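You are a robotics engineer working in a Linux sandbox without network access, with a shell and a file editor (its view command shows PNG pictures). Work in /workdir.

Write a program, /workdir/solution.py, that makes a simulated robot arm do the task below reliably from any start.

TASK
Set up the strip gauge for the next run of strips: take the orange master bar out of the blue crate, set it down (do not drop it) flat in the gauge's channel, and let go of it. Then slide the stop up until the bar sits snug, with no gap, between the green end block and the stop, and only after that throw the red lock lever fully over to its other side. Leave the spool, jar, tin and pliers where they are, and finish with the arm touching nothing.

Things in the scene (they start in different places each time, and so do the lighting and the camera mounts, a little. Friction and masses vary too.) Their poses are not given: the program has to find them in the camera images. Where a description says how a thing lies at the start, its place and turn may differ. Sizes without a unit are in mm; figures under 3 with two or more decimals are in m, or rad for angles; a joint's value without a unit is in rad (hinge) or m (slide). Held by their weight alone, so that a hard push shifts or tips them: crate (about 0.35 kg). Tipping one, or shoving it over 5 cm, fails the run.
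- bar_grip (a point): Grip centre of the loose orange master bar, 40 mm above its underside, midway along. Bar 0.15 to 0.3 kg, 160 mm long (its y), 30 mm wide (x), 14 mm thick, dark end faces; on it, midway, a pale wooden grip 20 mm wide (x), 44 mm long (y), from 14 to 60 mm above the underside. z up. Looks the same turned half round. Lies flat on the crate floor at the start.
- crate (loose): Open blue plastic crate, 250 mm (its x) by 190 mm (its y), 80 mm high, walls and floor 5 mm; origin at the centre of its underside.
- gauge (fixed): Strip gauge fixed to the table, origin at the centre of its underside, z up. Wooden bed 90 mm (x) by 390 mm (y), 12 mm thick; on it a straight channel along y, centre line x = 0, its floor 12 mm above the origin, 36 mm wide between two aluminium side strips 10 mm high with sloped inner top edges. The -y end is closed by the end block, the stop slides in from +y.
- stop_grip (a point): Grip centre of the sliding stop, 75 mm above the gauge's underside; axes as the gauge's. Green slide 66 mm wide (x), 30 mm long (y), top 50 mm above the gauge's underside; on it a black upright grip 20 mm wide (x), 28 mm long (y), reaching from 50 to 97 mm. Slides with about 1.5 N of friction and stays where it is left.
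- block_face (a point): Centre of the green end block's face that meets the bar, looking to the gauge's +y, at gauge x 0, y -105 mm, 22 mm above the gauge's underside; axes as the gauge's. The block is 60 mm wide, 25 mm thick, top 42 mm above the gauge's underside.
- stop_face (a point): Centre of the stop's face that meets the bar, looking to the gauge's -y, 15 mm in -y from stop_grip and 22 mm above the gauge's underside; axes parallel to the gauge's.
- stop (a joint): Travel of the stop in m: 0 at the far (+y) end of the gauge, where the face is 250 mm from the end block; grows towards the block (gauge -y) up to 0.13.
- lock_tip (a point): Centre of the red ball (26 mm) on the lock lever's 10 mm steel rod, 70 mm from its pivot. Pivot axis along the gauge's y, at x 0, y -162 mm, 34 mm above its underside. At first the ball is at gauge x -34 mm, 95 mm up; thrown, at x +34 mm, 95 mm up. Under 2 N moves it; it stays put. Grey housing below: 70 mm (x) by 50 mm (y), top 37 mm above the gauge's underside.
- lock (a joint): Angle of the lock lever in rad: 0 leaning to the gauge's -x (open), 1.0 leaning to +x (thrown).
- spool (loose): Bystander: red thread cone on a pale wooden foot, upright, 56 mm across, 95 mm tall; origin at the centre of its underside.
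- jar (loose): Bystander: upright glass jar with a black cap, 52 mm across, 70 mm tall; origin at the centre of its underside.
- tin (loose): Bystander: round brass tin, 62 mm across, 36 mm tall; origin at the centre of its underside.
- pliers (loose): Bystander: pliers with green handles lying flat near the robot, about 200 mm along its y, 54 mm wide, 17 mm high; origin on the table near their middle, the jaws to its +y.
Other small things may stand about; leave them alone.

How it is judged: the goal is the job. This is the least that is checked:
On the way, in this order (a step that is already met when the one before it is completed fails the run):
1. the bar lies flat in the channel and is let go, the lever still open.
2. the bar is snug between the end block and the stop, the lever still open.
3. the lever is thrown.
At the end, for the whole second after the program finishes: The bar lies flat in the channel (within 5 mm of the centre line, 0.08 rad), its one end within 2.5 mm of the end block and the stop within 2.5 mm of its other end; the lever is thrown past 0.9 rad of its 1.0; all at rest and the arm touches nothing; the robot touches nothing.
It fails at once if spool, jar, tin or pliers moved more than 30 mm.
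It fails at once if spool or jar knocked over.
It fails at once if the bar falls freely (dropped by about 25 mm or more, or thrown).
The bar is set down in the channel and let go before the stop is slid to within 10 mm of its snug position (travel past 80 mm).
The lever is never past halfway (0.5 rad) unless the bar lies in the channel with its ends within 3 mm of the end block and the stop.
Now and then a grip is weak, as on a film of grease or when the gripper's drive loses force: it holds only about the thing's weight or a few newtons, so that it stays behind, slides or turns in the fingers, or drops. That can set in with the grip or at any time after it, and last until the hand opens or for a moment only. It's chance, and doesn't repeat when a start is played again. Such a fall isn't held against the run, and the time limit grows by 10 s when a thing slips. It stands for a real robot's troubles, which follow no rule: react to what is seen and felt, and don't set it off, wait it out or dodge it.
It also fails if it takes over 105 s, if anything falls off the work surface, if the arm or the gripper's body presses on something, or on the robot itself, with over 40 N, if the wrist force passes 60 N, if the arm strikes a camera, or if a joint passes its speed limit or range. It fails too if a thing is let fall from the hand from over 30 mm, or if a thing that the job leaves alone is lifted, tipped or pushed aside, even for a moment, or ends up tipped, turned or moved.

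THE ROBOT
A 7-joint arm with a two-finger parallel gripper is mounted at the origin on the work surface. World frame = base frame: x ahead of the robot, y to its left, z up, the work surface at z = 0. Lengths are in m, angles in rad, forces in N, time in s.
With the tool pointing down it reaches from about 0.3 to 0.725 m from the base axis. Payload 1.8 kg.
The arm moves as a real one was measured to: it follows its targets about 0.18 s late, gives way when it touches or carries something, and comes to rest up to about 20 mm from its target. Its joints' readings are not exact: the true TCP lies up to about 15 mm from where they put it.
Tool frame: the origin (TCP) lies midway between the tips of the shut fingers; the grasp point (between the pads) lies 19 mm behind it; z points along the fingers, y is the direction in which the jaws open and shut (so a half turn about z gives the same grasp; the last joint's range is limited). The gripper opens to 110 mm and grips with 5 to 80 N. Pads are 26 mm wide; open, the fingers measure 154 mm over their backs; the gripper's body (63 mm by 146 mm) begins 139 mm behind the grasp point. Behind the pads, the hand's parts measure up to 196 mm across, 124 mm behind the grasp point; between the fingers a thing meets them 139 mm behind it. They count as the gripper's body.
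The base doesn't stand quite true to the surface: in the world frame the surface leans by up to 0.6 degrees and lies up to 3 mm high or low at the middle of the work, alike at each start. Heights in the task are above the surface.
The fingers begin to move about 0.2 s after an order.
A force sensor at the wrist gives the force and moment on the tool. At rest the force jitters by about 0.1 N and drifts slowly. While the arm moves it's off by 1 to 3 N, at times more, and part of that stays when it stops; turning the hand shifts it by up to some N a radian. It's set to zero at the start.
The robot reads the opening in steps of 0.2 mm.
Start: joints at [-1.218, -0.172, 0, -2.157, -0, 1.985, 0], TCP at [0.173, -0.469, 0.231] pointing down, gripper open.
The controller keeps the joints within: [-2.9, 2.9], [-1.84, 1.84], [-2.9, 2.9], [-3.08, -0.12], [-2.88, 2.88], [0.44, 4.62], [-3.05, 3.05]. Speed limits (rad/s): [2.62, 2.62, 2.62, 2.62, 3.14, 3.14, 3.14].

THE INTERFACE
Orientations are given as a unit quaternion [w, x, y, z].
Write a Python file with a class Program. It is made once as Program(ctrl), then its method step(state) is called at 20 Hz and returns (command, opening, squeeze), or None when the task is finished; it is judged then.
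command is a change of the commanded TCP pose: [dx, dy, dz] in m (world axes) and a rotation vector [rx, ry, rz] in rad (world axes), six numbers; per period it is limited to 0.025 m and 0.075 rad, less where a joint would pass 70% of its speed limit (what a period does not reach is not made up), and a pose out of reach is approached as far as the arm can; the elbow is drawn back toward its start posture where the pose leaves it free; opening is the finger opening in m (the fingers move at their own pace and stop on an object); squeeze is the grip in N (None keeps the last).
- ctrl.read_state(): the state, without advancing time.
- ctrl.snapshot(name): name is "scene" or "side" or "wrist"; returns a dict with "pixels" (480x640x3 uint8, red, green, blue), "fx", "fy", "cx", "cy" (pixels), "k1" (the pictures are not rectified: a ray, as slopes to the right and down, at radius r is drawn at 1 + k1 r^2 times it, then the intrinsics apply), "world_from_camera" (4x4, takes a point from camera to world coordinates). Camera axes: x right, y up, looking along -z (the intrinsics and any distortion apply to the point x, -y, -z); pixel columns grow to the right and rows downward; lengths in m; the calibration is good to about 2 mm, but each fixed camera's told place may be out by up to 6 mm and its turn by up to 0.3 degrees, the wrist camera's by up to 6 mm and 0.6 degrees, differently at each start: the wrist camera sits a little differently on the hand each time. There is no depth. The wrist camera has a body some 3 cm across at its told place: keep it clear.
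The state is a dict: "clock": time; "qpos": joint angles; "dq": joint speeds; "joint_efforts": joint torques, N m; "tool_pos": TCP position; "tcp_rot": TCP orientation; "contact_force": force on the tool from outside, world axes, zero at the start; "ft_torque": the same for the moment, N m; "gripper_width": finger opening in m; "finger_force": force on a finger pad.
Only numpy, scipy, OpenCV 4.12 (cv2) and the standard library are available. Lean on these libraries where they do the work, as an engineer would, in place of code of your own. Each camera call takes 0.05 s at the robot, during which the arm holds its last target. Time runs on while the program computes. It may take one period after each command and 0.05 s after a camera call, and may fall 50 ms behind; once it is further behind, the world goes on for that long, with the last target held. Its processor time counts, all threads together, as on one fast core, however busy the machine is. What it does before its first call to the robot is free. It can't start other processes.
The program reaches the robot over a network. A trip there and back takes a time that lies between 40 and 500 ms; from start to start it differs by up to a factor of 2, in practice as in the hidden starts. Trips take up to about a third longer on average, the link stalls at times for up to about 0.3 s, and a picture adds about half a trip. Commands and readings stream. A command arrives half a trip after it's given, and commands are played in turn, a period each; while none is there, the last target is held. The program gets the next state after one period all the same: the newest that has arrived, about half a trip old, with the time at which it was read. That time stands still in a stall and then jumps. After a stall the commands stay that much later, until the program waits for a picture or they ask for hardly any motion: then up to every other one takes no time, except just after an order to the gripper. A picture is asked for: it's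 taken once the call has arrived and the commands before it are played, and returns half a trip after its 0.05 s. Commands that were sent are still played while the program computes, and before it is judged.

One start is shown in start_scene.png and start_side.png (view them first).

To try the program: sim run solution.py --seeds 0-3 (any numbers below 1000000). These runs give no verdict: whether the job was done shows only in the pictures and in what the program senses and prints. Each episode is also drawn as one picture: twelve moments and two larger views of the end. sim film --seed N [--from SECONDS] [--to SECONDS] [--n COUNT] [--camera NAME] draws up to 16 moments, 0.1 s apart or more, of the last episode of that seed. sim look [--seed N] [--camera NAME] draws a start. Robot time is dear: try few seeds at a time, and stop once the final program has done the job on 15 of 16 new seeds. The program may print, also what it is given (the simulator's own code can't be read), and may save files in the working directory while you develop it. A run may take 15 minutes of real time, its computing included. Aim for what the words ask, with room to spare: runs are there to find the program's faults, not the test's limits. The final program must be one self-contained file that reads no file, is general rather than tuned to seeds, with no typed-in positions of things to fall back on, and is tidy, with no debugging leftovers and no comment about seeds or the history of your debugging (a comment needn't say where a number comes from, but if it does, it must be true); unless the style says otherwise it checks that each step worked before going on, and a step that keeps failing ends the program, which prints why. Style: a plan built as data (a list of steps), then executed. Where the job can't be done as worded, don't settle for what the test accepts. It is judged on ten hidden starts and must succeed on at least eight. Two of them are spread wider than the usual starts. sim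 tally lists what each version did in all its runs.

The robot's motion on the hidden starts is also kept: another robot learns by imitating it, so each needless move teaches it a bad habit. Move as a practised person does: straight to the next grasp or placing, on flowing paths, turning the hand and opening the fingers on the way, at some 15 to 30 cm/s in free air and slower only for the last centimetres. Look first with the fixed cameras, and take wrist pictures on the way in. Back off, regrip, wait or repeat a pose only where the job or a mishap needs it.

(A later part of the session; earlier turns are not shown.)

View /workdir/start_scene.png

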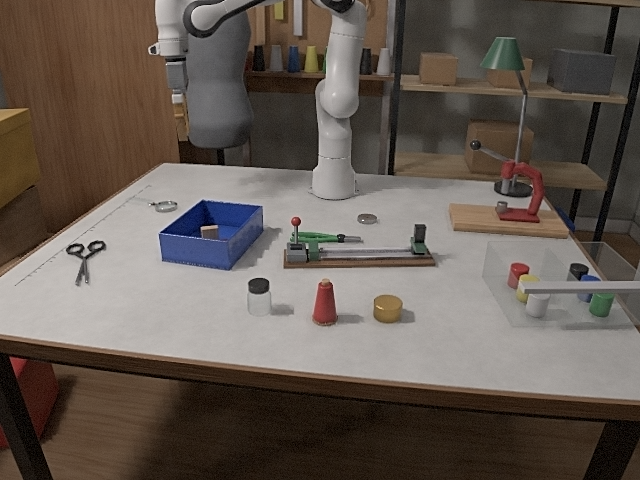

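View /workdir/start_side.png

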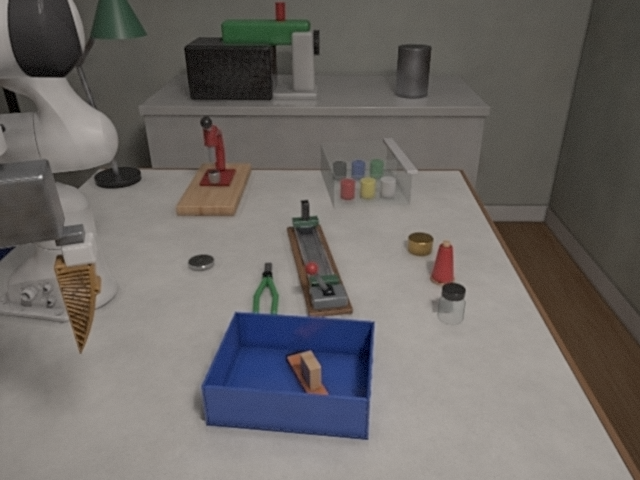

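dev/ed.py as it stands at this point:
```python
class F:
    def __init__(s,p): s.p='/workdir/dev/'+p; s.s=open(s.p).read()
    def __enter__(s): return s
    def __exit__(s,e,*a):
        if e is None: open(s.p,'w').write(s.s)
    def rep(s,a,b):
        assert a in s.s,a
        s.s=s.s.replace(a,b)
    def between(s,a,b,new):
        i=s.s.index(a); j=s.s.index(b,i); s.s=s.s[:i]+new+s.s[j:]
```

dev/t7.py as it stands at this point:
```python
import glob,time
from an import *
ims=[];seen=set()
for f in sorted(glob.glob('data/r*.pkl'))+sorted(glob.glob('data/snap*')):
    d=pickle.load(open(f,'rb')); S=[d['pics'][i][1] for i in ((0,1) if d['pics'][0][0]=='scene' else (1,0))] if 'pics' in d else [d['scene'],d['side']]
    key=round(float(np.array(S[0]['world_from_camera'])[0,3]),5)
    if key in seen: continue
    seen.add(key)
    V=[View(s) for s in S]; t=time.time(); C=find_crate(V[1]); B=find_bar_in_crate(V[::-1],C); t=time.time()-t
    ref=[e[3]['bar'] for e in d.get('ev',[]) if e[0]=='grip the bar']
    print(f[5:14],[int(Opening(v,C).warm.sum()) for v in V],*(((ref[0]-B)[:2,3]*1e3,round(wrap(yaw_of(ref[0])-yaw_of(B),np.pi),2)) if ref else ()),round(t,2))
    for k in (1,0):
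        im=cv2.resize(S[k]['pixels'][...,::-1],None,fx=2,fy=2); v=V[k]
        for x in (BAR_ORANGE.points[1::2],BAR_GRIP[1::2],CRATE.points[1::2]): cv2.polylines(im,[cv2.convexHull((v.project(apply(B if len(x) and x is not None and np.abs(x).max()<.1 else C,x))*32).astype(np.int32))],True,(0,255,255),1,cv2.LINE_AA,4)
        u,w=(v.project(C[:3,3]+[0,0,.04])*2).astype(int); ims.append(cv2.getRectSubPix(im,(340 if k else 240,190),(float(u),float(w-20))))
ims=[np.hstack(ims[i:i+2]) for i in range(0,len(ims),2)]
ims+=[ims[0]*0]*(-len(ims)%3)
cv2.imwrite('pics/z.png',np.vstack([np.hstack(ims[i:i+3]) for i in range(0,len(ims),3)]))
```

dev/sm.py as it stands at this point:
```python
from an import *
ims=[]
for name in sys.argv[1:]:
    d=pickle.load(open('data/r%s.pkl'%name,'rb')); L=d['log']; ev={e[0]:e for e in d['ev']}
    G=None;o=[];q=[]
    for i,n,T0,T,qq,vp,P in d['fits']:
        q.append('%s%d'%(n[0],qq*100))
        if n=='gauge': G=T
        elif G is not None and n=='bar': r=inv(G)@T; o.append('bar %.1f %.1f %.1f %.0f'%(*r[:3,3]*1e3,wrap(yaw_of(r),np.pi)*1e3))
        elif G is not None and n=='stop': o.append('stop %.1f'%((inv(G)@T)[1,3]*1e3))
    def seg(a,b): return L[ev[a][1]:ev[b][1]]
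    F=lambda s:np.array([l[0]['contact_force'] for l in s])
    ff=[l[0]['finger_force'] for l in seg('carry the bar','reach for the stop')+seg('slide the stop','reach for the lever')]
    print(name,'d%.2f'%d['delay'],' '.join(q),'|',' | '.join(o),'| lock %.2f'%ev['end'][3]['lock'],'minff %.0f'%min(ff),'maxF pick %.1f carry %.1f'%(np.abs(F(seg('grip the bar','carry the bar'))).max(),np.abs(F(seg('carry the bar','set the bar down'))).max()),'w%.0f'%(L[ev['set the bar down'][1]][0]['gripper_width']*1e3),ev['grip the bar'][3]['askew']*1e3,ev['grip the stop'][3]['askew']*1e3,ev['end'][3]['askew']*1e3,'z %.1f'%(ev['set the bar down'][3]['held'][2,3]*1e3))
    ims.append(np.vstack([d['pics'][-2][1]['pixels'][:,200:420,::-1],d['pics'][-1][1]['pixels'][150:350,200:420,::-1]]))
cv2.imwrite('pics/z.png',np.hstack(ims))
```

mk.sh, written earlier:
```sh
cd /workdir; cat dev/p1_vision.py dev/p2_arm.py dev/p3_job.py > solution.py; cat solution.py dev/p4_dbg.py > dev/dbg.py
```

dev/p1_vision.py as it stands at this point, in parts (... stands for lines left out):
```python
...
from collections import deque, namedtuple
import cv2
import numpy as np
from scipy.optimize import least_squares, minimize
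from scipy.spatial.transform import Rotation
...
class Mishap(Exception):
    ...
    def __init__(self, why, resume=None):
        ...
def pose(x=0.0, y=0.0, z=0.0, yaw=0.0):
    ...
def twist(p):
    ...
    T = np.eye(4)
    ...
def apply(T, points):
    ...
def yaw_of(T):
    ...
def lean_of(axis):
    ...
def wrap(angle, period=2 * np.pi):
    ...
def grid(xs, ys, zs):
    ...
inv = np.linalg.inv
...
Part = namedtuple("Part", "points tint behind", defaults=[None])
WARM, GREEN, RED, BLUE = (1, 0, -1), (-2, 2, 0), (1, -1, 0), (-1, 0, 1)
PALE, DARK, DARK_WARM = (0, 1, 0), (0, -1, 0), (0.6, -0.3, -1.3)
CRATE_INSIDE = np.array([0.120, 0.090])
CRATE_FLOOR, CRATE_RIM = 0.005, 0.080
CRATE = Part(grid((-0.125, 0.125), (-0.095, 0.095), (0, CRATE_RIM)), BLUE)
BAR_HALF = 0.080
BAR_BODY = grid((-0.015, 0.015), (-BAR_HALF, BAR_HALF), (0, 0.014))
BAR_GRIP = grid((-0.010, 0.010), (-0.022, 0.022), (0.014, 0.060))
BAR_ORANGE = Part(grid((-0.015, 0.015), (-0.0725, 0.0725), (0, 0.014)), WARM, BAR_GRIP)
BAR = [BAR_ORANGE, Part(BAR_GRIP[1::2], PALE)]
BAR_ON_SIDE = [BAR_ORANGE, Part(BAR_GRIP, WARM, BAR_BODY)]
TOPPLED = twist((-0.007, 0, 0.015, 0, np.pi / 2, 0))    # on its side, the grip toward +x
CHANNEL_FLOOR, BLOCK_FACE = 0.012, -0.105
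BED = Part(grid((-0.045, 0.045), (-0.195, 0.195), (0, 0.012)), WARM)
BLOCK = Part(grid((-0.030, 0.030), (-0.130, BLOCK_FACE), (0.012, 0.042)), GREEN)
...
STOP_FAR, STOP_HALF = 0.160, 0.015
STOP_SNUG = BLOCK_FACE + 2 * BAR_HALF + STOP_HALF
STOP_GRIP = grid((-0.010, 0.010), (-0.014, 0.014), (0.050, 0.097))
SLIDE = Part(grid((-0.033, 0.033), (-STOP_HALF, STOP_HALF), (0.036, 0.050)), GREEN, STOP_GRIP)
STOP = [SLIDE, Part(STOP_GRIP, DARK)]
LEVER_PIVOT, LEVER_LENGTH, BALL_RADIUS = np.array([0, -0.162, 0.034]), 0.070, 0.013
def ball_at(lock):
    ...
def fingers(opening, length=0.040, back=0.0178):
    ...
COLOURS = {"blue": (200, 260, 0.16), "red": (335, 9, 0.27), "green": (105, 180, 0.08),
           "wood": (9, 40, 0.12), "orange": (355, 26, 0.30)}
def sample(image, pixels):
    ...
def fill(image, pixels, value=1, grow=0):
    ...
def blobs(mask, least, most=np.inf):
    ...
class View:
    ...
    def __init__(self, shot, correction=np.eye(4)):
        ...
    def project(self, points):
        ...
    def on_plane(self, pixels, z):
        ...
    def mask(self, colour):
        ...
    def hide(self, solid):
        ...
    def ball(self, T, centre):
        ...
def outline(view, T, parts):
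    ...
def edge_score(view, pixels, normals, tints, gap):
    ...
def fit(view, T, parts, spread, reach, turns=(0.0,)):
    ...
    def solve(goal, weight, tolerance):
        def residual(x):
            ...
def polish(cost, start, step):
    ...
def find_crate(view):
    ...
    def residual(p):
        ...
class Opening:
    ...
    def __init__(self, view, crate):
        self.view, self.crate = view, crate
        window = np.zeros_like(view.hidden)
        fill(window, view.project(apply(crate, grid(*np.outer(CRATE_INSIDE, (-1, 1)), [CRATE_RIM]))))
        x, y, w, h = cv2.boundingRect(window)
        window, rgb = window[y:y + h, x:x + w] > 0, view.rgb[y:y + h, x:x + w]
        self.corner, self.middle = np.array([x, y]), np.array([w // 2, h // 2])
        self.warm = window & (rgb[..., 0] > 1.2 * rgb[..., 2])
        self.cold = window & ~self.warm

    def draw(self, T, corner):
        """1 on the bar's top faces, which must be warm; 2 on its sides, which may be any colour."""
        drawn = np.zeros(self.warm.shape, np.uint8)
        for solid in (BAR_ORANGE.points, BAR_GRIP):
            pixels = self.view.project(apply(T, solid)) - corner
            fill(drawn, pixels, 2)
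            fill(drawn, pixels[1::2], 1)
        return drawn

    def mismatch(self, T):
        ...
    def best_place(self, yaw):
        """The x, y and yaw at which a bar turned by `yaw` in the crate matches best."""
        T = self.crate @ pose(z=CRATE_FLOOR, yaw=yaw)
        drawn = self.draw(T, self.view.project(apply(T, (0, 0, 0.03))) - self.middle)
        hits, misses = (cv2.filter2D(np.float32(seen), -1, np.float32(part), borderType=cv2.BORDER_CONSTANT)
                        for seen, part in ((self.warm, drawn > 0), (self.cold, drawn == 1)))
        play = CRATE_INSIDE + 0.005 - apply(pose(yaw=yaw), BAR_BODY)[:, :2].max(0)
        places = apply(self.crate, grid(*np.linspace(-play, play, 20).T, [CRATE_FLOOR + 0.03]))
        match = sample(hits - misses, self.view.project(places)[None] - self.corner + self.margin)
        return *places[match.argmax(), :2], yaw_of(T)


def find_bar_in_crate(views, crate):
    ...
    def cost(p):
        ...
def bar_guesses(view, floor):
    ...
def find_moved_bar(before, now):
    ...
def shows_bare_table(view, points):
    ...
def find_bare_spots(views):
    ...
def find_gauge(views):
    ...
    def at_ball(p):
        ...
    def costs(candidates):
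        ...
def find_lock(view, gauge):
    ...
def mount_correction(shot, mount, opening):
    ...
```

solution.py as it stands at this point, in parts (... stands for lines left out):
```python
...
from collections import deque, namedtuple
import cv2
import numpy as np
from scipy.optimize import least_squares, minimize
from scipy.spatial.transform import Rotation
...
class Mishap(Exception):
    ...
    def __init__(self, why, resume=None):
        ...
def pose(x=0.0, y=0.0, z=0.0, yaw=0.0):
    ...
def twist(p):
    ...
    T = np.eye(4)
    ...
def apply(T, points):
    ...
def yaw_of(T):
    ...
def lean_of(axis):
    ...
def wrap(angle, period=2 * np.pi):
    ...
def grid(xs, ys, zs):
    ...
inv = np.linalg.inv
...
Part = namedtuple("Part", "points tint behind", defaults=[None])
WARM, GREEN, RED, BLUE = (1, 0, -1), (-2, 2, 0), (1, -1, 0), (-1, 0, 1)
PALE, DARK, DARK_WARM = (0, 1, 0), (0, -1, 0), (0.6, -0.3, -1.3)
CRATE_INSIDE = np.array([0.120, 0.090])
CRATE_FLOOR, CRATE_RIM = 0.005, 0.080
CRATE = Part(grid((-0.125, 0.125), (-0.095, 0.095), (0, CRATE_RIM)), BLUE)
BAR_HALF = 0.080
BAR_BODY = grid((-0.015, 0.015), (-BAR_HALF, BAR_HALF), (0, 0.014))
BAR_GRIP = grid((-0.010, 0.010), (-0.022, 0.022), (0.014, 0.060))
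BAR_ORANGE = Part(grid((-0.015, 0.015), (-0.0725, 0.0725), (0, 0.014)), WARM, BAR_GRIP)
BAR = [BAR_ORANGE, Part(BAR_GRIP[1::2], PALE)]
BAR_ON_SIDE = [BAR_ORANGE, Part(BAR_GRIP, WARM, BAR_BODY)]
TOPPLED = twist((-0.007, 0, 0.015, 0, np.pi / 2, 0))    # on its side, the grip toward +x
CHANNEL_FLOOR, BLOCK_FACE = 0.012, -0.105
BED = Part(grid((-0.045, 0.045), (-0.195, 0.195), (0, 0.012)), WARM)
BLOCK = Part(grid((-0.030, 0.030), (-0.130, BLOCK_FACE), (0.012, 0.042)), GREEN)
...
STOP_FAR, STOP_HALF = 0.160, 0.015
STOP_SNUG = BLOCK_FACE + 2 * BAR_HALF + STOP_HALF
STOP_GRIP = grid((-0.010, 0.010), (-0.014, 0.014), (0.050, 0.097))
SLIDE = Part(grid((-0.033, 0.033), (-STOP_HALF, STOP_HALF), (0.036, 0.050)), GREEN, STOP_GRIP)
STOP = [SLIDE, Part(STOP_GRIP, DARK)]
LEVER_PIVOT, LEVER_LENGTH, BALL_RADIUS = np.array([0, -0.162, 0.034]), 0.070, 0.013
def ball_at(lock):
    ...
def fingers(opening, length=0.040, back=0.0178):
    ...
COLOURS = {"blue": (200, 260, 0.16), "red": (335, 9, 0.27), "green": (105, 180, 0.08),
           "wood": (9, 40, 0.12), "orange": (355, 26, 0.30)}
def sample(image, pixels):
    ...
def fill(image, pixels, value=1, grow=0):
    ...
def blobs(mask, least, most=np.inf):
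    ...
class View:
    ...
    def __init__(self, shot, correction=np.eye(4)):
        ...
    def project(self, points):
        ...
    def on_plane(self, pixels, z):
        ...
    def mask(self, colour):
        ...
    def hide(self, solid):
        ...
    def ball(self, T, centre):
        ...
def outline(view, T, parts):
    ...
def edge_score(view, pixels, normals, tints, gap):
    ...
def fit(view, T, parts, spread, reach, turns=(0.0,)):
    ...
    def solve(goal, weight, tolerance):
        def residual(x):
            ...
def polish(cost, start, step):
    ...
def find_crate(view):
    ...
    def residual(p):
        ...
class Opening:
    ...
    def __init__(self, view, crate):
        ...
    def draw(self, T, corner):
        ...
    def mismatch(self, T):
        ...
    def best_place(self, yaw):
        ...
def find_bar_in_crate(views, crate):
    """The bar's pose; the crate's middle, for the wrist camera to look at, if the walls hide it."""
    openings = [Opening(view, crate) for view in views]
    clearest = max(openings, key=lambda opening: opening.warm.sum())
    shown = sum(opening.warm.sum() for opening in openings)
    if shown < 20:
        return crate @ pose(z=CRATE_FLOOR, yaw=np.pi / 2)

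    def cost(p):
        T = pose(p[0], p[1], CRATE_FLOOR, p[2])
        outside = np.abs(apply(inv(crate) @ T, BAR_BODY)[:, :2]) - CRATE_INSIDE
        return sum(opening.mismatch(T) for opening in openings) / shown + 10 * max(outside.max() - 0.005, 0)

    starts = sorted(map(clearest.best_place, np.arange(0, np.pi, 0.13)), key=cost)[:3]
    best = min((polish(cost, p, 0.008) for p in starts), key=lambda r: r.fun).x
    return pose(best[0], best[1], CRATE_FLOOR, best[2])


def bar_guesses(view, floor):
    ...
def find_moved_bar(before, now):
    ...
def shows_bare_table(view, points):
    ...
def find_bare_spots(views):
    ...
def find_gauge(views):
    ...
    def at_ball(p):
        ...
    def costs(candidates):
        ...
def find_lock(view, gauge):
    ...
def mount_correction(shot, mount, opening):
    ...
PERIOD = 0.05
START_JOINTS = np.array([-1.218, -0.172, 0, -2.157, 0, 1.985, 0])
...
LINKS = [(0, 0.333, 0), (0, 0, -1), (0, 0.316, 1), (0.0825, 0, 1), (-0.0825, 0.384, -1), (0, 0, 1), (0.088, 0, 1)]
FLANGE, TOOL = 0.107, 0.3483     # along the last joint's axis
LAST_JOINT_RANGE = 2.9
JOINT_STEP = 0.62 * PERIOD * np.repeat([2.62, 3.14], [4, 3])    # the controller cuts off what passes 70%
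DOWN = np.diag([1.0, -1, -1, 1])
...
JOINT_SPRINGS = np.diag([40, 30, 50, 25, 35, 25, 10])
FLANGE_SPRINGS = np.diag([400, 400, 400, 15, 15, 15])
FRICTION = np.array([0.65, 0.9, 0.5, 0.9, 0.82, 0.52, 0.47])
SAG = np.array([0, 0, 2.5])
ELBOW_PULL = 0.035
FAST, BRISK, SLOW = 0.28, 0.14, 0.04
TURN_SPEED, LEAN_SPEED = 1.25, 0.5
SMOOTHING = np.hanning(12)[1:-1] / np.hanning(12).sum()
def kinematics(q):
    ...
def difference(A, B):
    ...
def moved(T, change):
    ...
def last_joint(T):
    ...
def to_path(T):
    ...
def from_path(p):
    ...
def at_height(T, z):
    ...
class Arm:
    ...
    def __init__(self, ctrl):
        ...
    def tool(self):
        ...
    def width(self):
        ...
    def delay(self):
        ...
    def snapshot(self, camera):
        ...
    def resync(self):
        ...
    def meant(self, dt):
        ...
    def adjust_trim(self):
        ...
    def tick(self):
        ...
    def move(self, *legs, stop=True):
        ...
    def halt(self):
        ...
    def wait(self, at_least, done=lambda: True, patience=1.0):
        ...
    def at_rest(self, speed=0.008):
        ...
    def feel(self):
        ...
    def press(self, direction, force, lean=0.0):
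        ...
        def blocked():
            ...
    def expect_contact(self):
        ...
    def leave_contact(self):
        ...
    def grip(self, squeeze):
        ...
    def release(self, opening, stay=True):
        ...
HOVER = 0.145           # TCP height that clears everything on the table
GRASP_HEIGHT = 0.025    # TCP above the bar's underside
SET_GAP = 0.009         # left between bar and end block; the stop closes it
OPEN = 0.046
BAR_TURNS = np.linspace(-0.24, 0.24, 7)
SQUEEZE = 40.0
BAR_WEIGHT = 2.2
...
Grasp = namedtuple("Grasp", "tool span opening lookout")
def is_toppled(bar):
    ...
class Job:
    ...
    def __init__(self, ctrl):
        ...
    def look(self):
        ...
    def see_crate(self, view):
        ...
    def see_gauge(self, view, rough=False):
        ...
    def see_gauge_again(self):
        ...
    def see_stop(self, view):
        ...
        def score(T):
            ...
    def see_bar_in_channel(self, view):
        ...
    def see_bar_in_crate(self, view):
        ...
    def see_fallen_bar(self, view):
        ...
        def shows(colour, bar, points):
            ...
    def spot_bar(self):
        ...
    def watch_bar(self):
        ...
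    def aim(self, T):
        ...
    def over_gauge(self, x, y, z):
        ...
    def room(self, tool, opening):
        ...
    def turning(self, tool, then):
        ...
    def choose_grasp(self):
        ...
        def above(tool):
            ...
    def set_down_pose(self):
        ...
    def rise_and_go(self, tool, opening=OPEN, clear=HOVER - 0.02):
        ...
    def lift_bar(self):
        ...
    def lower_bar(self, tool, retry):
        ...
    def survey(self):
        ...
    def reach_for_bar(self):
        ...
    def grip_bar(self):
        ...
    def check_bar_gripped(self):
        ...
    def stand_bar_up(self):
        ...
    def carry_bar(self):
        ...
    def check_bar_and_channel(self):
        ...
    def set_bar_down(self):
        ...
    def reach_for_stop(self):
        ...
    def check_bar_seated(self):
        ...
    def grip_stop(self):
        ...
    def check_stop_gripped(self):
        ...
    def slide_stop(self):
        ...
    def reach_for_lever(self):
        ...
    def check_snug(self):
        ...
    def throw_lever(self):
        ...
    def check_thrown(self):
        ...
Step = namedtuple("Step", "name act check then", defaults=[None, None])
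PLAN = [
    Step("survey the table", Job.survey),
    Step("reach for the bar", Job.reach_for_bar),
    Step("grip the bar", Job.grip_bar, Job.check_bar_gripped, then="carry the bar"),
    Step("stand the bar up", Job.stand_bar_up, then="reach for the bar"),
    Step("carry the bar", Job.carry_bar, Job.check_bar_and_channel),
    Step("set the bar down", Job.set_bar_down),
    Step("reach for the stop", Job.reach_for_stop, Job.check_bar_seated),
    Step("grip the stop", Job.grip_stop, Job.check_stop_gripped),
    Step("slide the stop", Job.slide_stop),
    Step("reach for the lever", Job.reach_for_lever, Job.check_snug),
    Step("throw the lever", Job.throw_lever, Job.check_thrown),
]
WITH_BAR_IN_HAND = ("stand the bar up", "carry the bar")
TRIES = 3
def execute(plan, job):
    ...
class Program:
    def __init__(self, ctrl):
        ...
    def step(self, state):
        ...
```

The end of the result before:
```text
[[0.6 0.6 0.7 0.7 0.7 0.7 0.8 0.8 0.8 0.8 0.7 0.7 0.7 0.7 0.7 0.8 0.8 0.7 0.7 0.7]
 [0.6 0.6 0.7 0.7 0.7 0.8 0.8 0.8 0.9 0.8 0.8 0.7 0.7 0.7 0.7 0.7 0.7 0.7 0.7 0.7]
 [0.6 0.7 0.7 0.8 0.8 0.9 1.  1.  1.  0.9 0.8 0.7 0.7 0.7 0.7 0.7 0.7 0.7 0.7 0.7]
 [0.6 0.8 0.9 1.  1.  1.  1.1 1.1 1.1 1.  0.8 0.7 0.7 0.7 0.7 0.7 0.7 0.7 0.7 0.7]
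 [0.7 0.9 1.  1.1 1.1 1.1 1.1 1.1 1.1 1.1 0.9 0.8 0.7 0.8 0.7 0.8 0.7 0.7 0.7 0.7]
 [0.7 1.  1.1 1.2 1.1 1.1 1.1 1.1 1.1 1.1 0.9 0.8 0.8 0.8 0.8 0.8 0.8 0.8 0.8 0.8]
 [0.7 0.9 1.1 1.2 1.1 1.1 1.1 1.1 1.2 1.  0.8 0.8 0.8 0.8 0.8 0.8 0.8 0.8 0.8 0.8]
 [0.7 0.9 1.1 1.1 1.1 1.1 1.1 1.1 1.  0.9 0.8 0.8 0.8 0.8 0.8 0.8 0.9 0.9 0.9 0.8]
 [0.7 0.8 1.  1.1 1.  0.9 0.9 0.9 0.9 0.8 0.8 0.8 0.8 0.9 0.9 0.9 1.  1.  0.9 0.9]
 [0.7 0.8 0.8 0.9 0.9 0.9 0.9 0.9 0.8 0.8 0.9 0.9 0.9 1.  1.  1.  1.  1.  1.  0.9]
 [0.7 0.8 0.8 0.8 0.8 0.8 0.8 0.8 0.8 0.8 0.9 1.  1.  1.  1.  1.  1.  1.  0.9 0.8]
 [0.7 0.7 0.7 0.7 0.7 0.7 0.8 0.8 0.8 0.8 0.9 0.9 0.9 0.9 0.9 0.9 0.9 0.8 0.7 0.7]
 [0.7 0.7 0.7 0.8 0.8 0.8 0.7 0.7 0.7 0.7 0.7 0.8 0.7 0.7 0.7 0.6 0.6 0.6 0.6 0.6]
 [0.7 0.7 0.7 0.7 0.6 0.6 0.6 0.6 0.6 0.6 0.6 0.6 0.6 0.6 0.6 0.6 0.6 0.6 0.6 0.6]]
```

```bash
cd /workdir/dev; python3 - <<'E'
from ed import F
with F('p1_vision.py') as f:
    f.rep(" - self.corner + self.margin)"," - self.corner)")
    f.between('        window = np.zeros_like(view.hidden)\n        fill(window, view.project(apply(crate, grid','    def draw(self, T, corner)','''        whole, window = np.zeros_like(view.hidden), np.zeros_like(view.hidden)
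        fill(whole, view.project(apply(crate, CRATE.points)))
        fill(window, view.project(apply(crate, grid(*np.outer(CRATE_INSIDE, (-1, 1)), [CRATE_RIM]))))
        x, y, w, h = cv2.boundingRect(whole)
        window, rgb = window[y:y + h, x:x + w] > 0, view.rgb[y:y + h, x:x + w]
        self.corner, self.middle = np.array([x, y]), np.array([w // 2, h // 2])
        warmth = window * rgb[..., 0] / (rgb[..., 2] + 1e-3)
        # Glare washes the colours out, so less is asked where nothing looks really warm.
        self.warm = warmth > np.clip(0.85 * np.percentile(warmth, 99.8), 1.06, 1.2)
        self.cold = window & ~self.warm

''')
E
cd ..; sh dev/mk.sh; python3 dev/t7.py
```

View /workdir/pics/z.png

```text
r101579.p [78, 846] [  5.8 -15.5] 0.02 0.33
r167755.p [68, 1117] [ 13.5 -13.2] 0.02 0.37
r171168.p [2, 554] [ 5.6 -1.1] -0.01 0.31
r228147.p [83, 1716] [ 10.6 -21.1] 0.02 0.32
r258789.p [85, 1194] [ 7.3 -3.5] 0.02 0.33
r289711.p [161, 448] [ 2.9 -6.6] -0.01 0.34
r326746.p [243, 458] [-6.7  2.2] -0.24 0.26
r371035.p [407, 404] [7.2 0.3] 0.02 0.18
r420261.p [156, 976] [ 4.9 -8.8] 0.0 0.39
r421169.p [52, 846] [10.3 -0.4] -0.02 0.35
r431790.p [479, 717] [  5.1 -14.2] -0.0 0.32
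r447166.p [147, 1134] [ 5.7 -1.7] 0.03 0.33
r456525.p [93, 984] [ 2.4 -5.2] 0.01 0.39
r506776.p [114, 1043] [  6.5 -12.5] 0.03 0.4
r528784.p [106, 730] [6.4 1.3] -0.03 0.3
r627742.p [129, 448] [10.4 -1.1] 0.08 0.28
r651497.p [169, 859] [  7.1 -11.7] 0.01 0.35
r657164.p [553, 609] [-1.  -1.7] 0.02 0.29
r933564.p [260, 826] [ 7.8 -7.6] 0.06 0.34
r971424.p [136, 979] [ 10.8 -10.9] -0.01 0.44
snap_1799 [185, 1109] 0.34
snap_1799 [138, 491] 0.28
snap_1799 [312, 763] 0.3
snap_1799 [232, 581] 0.37
snap_1799 [550, 345] 0.23
snap_1799 [63, 1615] 0.35
snap_1799 [132, 1312] 0.38
snap_1799 [226, 876] 0.34
snap_1799 [81, 185] 0.28
```

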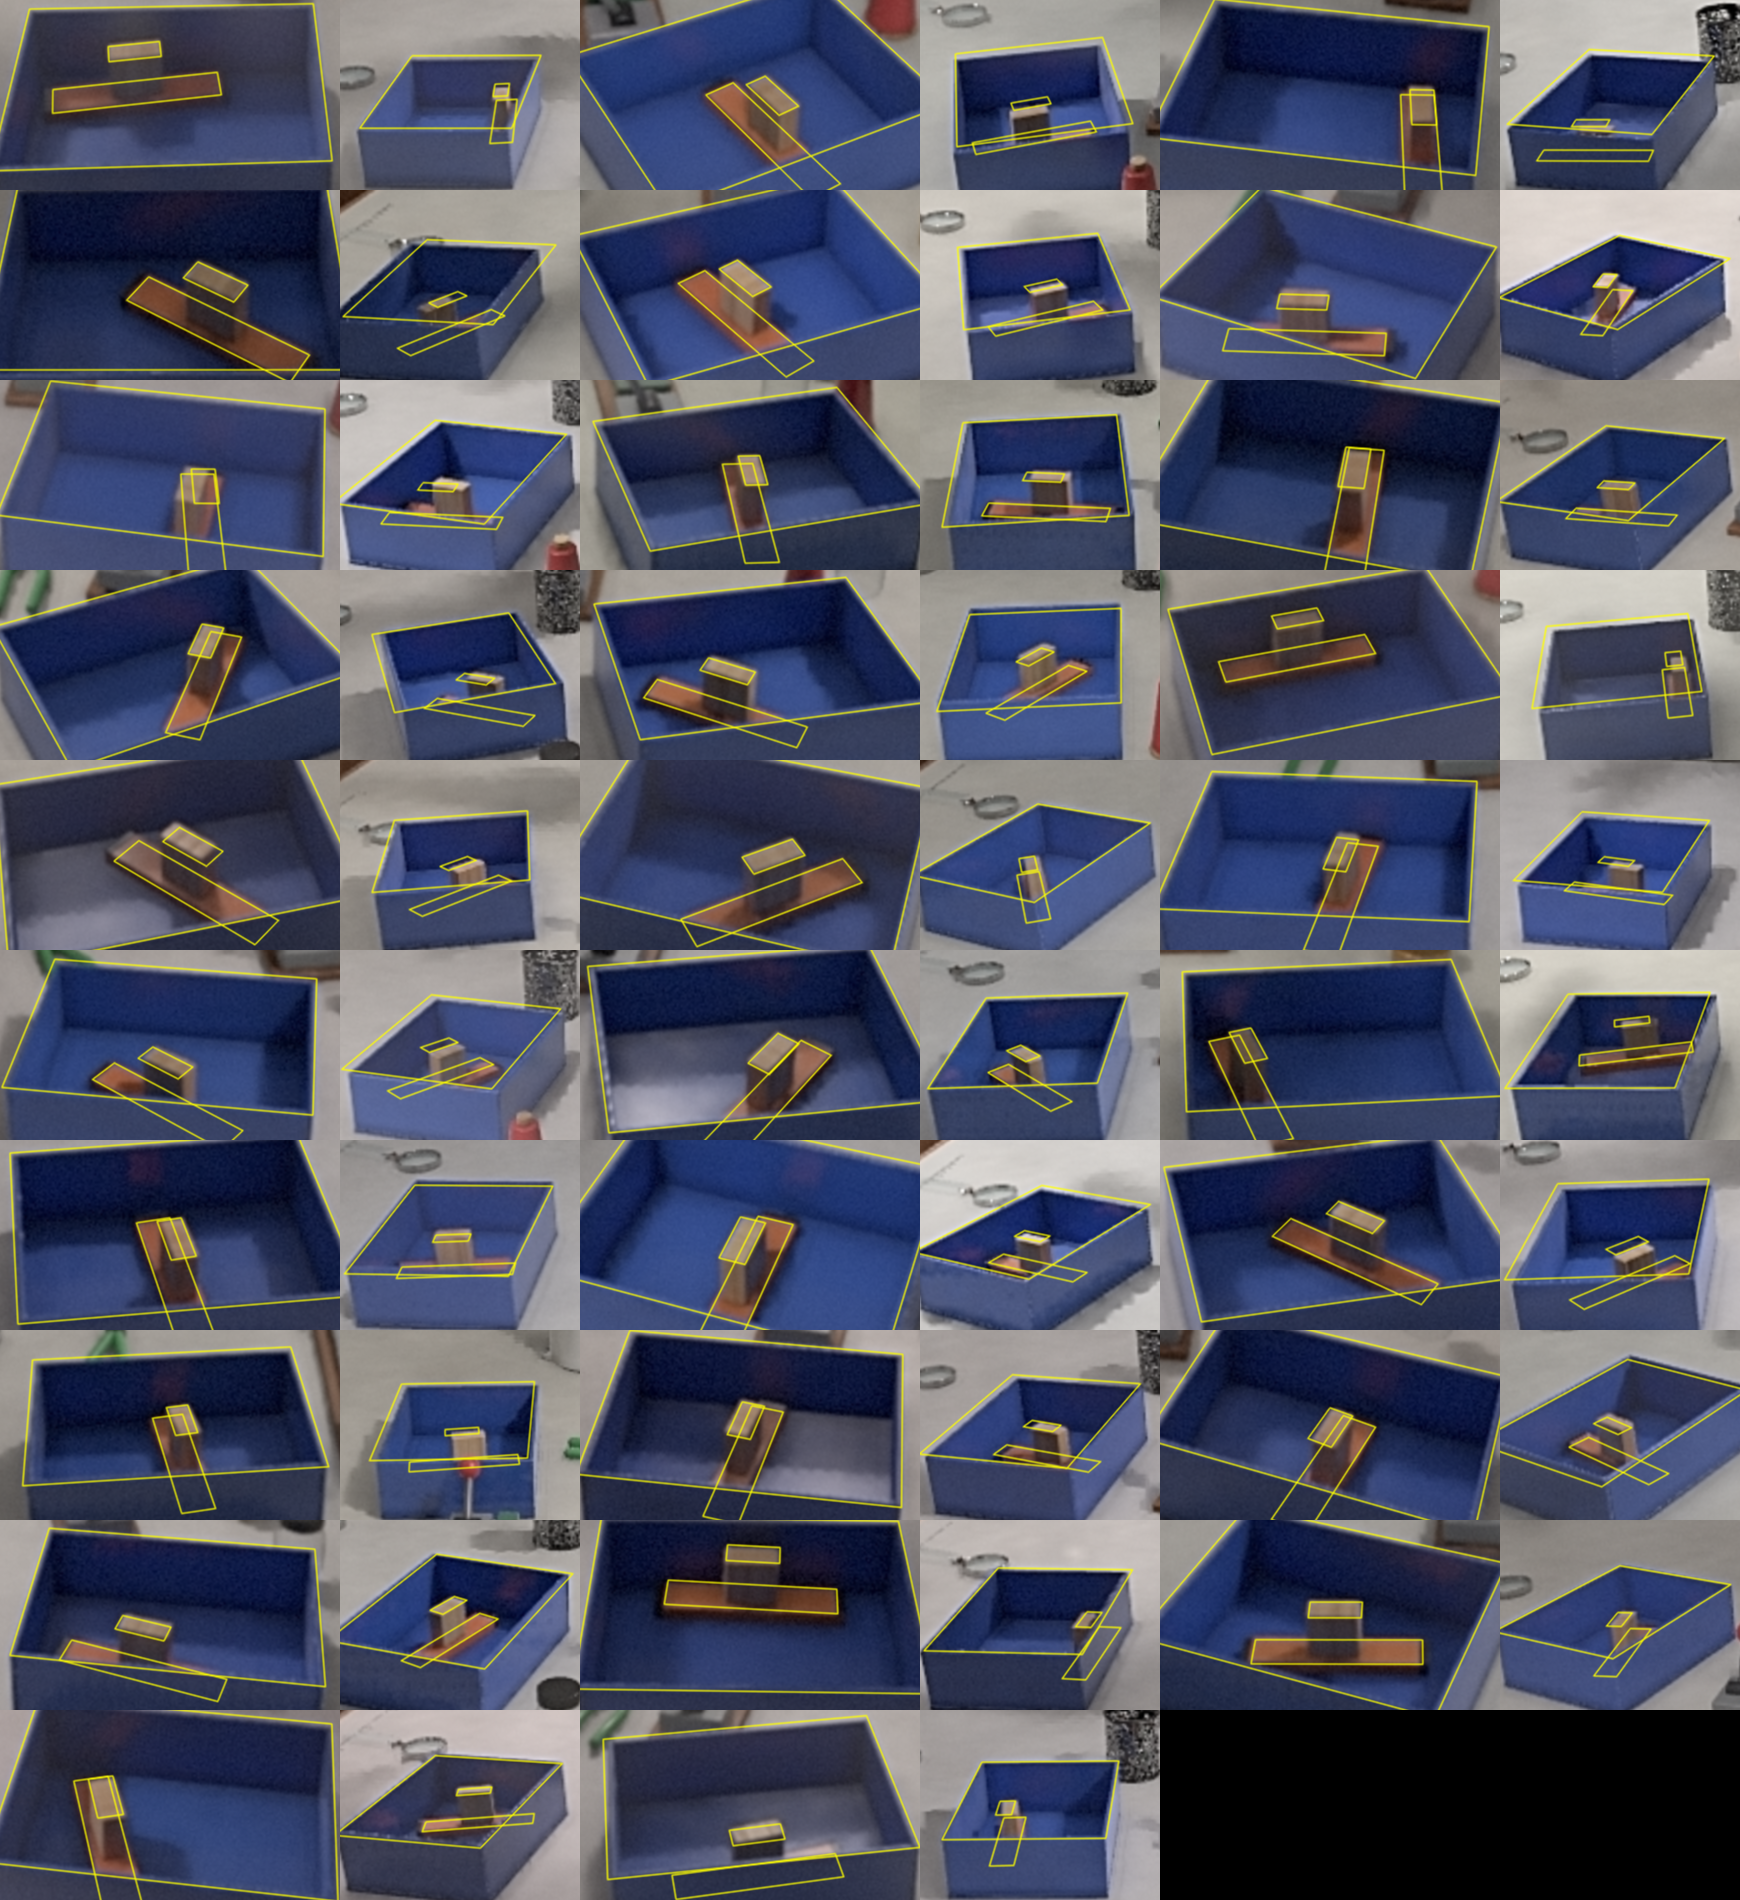

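```bash
cd /workdir; sim run dev/dbg.py --seeds 216 | tail -12; sed 's/if shown < 20:/if True:/' dev/dbg.py > dev/hid.py; sim run dev/hid.py --seeds 216 | tail -12
```

```text
seed 216: ran (24.77 s, 0.53 s of it while the program computed)
  peaks (forces smoothed over 0.04 s; joint_speed as a share of its limit): {'wrist_N': 10.33, 'joint_speed': 0.46}
  printed:
    Done: the bar lies snug in the channel and the lever is thrown.
    /workdir/data/r900971.pkl
seed 216 drawn, picture: /workdir/pics/film_60_216.png
1 run
seed 216: ran (28.32 s, 0.49 s of it while the program computed)
  peaks (forces smoothed over 0.04 s; joint_speed as a share of its limit): {'wrist_N': 10.88, 'joint_speed': 0.53}
  printed:
    'carry the bar': the bar slipped from the fingers; next: 'reach for the bar'.
    Done: the bar lies snug in the channel and the lever is thrown.
    /workdir/data/r860911.pkl
seed 216 drawn, picture: /workdir/pics/film_61_216.png
1 run
```

View /workdir/pics/film_61_216.png

```bash
cd /workdir; python3 dev/sm.py 900971 860911; python3 dev/an.py 860911 | head -70
```

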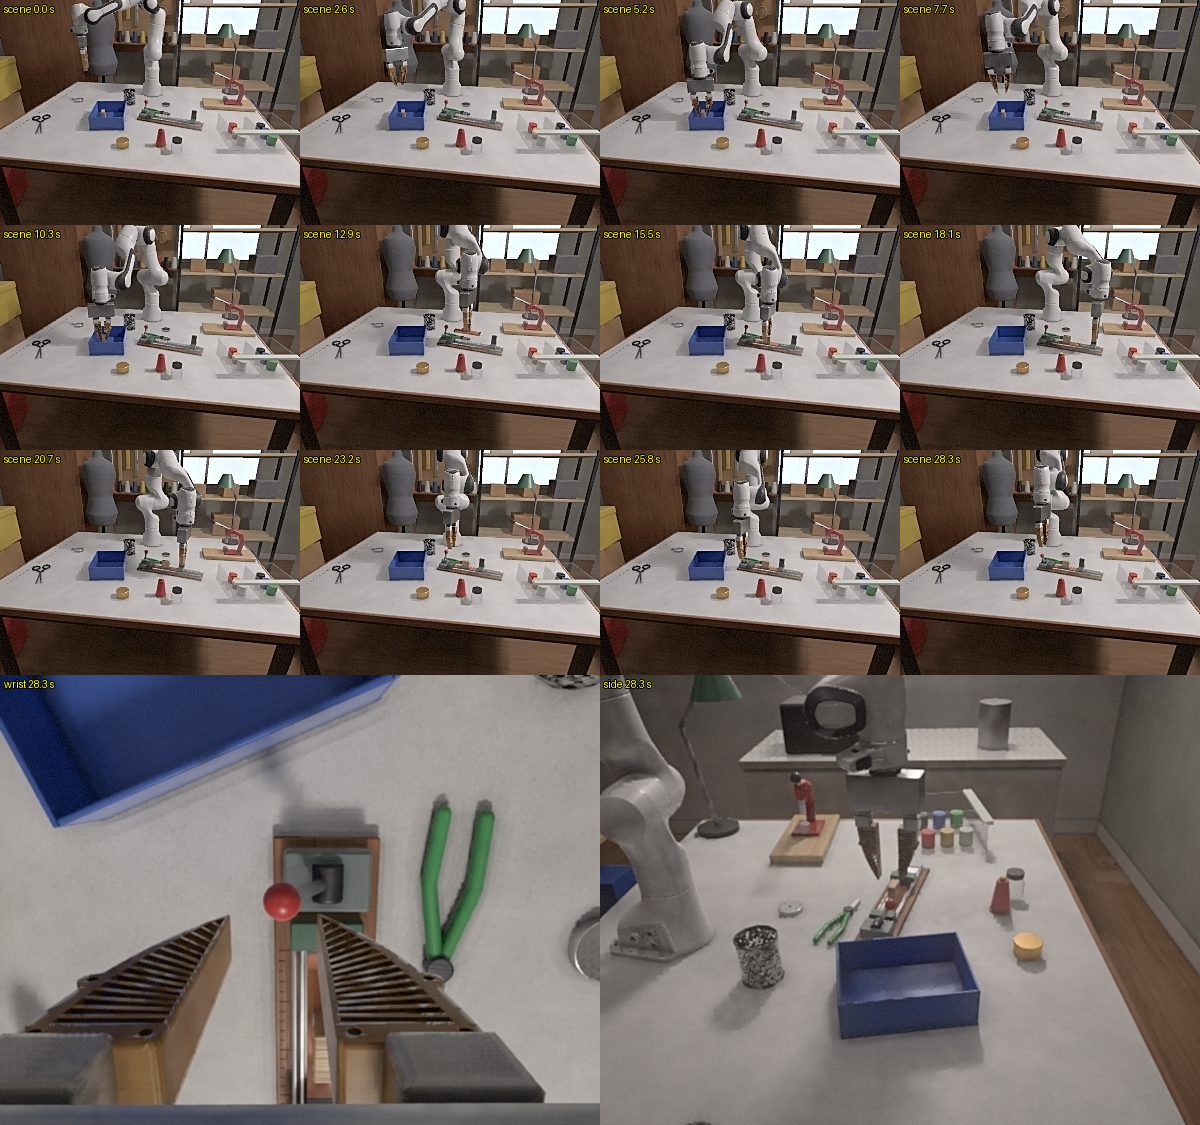

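```text
900971 d0.42 f91 c100 b95 b59 b54 g68 g100 b94 s70 g98 b88 s83 g84 | bar 0.9 -17.4 11.8 -28 | stop 140.6 | bar 2.3 -23.8 11.4 -13 | stop 71.4 | lock 1.00 minff 40 maxF pick 3.4 carry 4.6 w42 [-24.9 -13.6   0. ] [ -3.2 -24.7  37.3] [ -9.4 -28.7  31.5] z 23.0
860911 d0.42 f91 c100 b17 b94 c100 b95 b82 g100 g100 b73 s55 g97 b85 s81 g84 | bar 1.0 -18.6 11.6 1 | stop 143.7 | bar 0.9 -24.0 11.5 -2 | stop 71.3 | lock 1.00 minff 40 maxF pick 2.2 carry 4.5 w18 [-28.  -19.7   0. ] [ -7.3 -25.   26.6] [-10.7 -27.9  31.1] z 26.1
860911 delay 0.4182857142857143
    0.0 survey the table     err [-0.7  1.5 -1.6  3.3  1.2  0.8] lock 0.00 
    0.9 reach for the bar    err [-0.7  1.5 -1.6  3.3  1.2  0.8] lock 0.00 
    3.4 grip the bar         err [ 0.2  5.1 -1.9 -0.8  2.  11.7] lock 0.00 
    5.5 carry the bar        err [-1.1  1.  -1.3  1.5  3.8 -1.2] lock 0.00 [  -0.    -0.    25.    -0.     0.  1570.8]
    6.7 reach for the bar    err [ 2.8 -1.1  5.3 -3.3 -3.4  2.3] lock 0.00 
    7.8 grip the bar         err [-3.1 -4.5  0.5 -2.3 -0.8  2.6] lock 0.00 
   10.0 carry the bar        err [-0.6  1.1 -1.5  1.2  2.7 -0.4] lock 0.00 [   0.     0.    25.    -0.     0.  1570.8]
   13.1 set the bar down     err [-1.6 -1.2 -6.2 -2.7  8.3 -8.1] lock 0.00 [  -2.9   -0.2   26.1   -0.3   -0.2 1569.3]
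   15.1 reach for the stop   err [ 0.6 -0.2  7.7 -3.2 -2.1  2.6] lock 0.00 
   16.8 grip the stop        err [-1.1  3.7  0.3  1.4 -2.   3.8] lock 0.00 
   18.6 slide the stop       err [-0.5  0.1 -1.4 -0.3  3.5  0.6] lock 0.00 
   20.5 reach for the lever  err [-0.3  1.6 -1.5 -0.9  4.3  0. ] lock 0.00 
   22.1 throw the lever      err [ 2.3 -5.6  3.5 -0.9 -1.  -3.7] lock 0.00 
   26.9 end                  err [ 0.8  1.2 -4.6 -0.3  5.5  2.3] lock 1.00 
    pic 2 fingers q0.92 [ 1.8  4.5 -2.   1.4  0.   2.4] 
    pic 3 crate q1.00 [  8.5  -5.1   2.8 -22.4 -13.3  18.4] 
    pic 3 bar q0.18 [-32.1  -8.1   0.1   0.1   0.3  11.1] 
    pic 3 bar q0.94 [-1.6 -0.8  0.4  0.5  1.2  0.3] 
    pic 4 crate q1.00 [-0.9 -1.3 -0.7 -8.8 -0.8 -0.8] 
    pic 4 bar q0.96 [-3.2  0.4  1.2  7.3 14.8 -5.9] 
    pic 5 bar q0.83 [-0.2 -2.9 -1.1 -0.3 -0.1  1.4] 
    pic 5 gauge q1.00 [  9.3   8.4  -0.1  -2.4 -26.   31.1] 
    pic 6 gauge q1.00 [ 3.7  2.5 -0.2  0.5  0.1 -0.6] 
    pic 6 bar q0.73 [ 1.  -0.4 -0.4  0.2 -0.3  1.1] [  1.  -18.6  11.6   0.2  -0.3   1.1]
    pic 6 stop q0.55 [-0.3  3.7 -0.6 -0.  -0.5 -0. ] [ -0.3 143.7  -0.6  -0.   -0.5  -0. ]
    pic 7 gauge q0.98 [-0.5 -2.6  0.7  4.  -4.5  1.4] 
    pic 7 bar q0.86 [ 0.9 -2.  -0.5 -0.2 -0.  -2. ] [  0.9 -24.   11.5  -0.2  -0.   -2. ]
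    pic 7 stop q0.82 [ 0.2 -0.7 -1.3  0.2 -0.   0.1] [ 0.2 71.3 -1.3  0.2 -0.   0.1]
    pic 8 gauge q0.84 [ 0.3 -1.7 -0.9 -6.7  0.9 -0.8]
```

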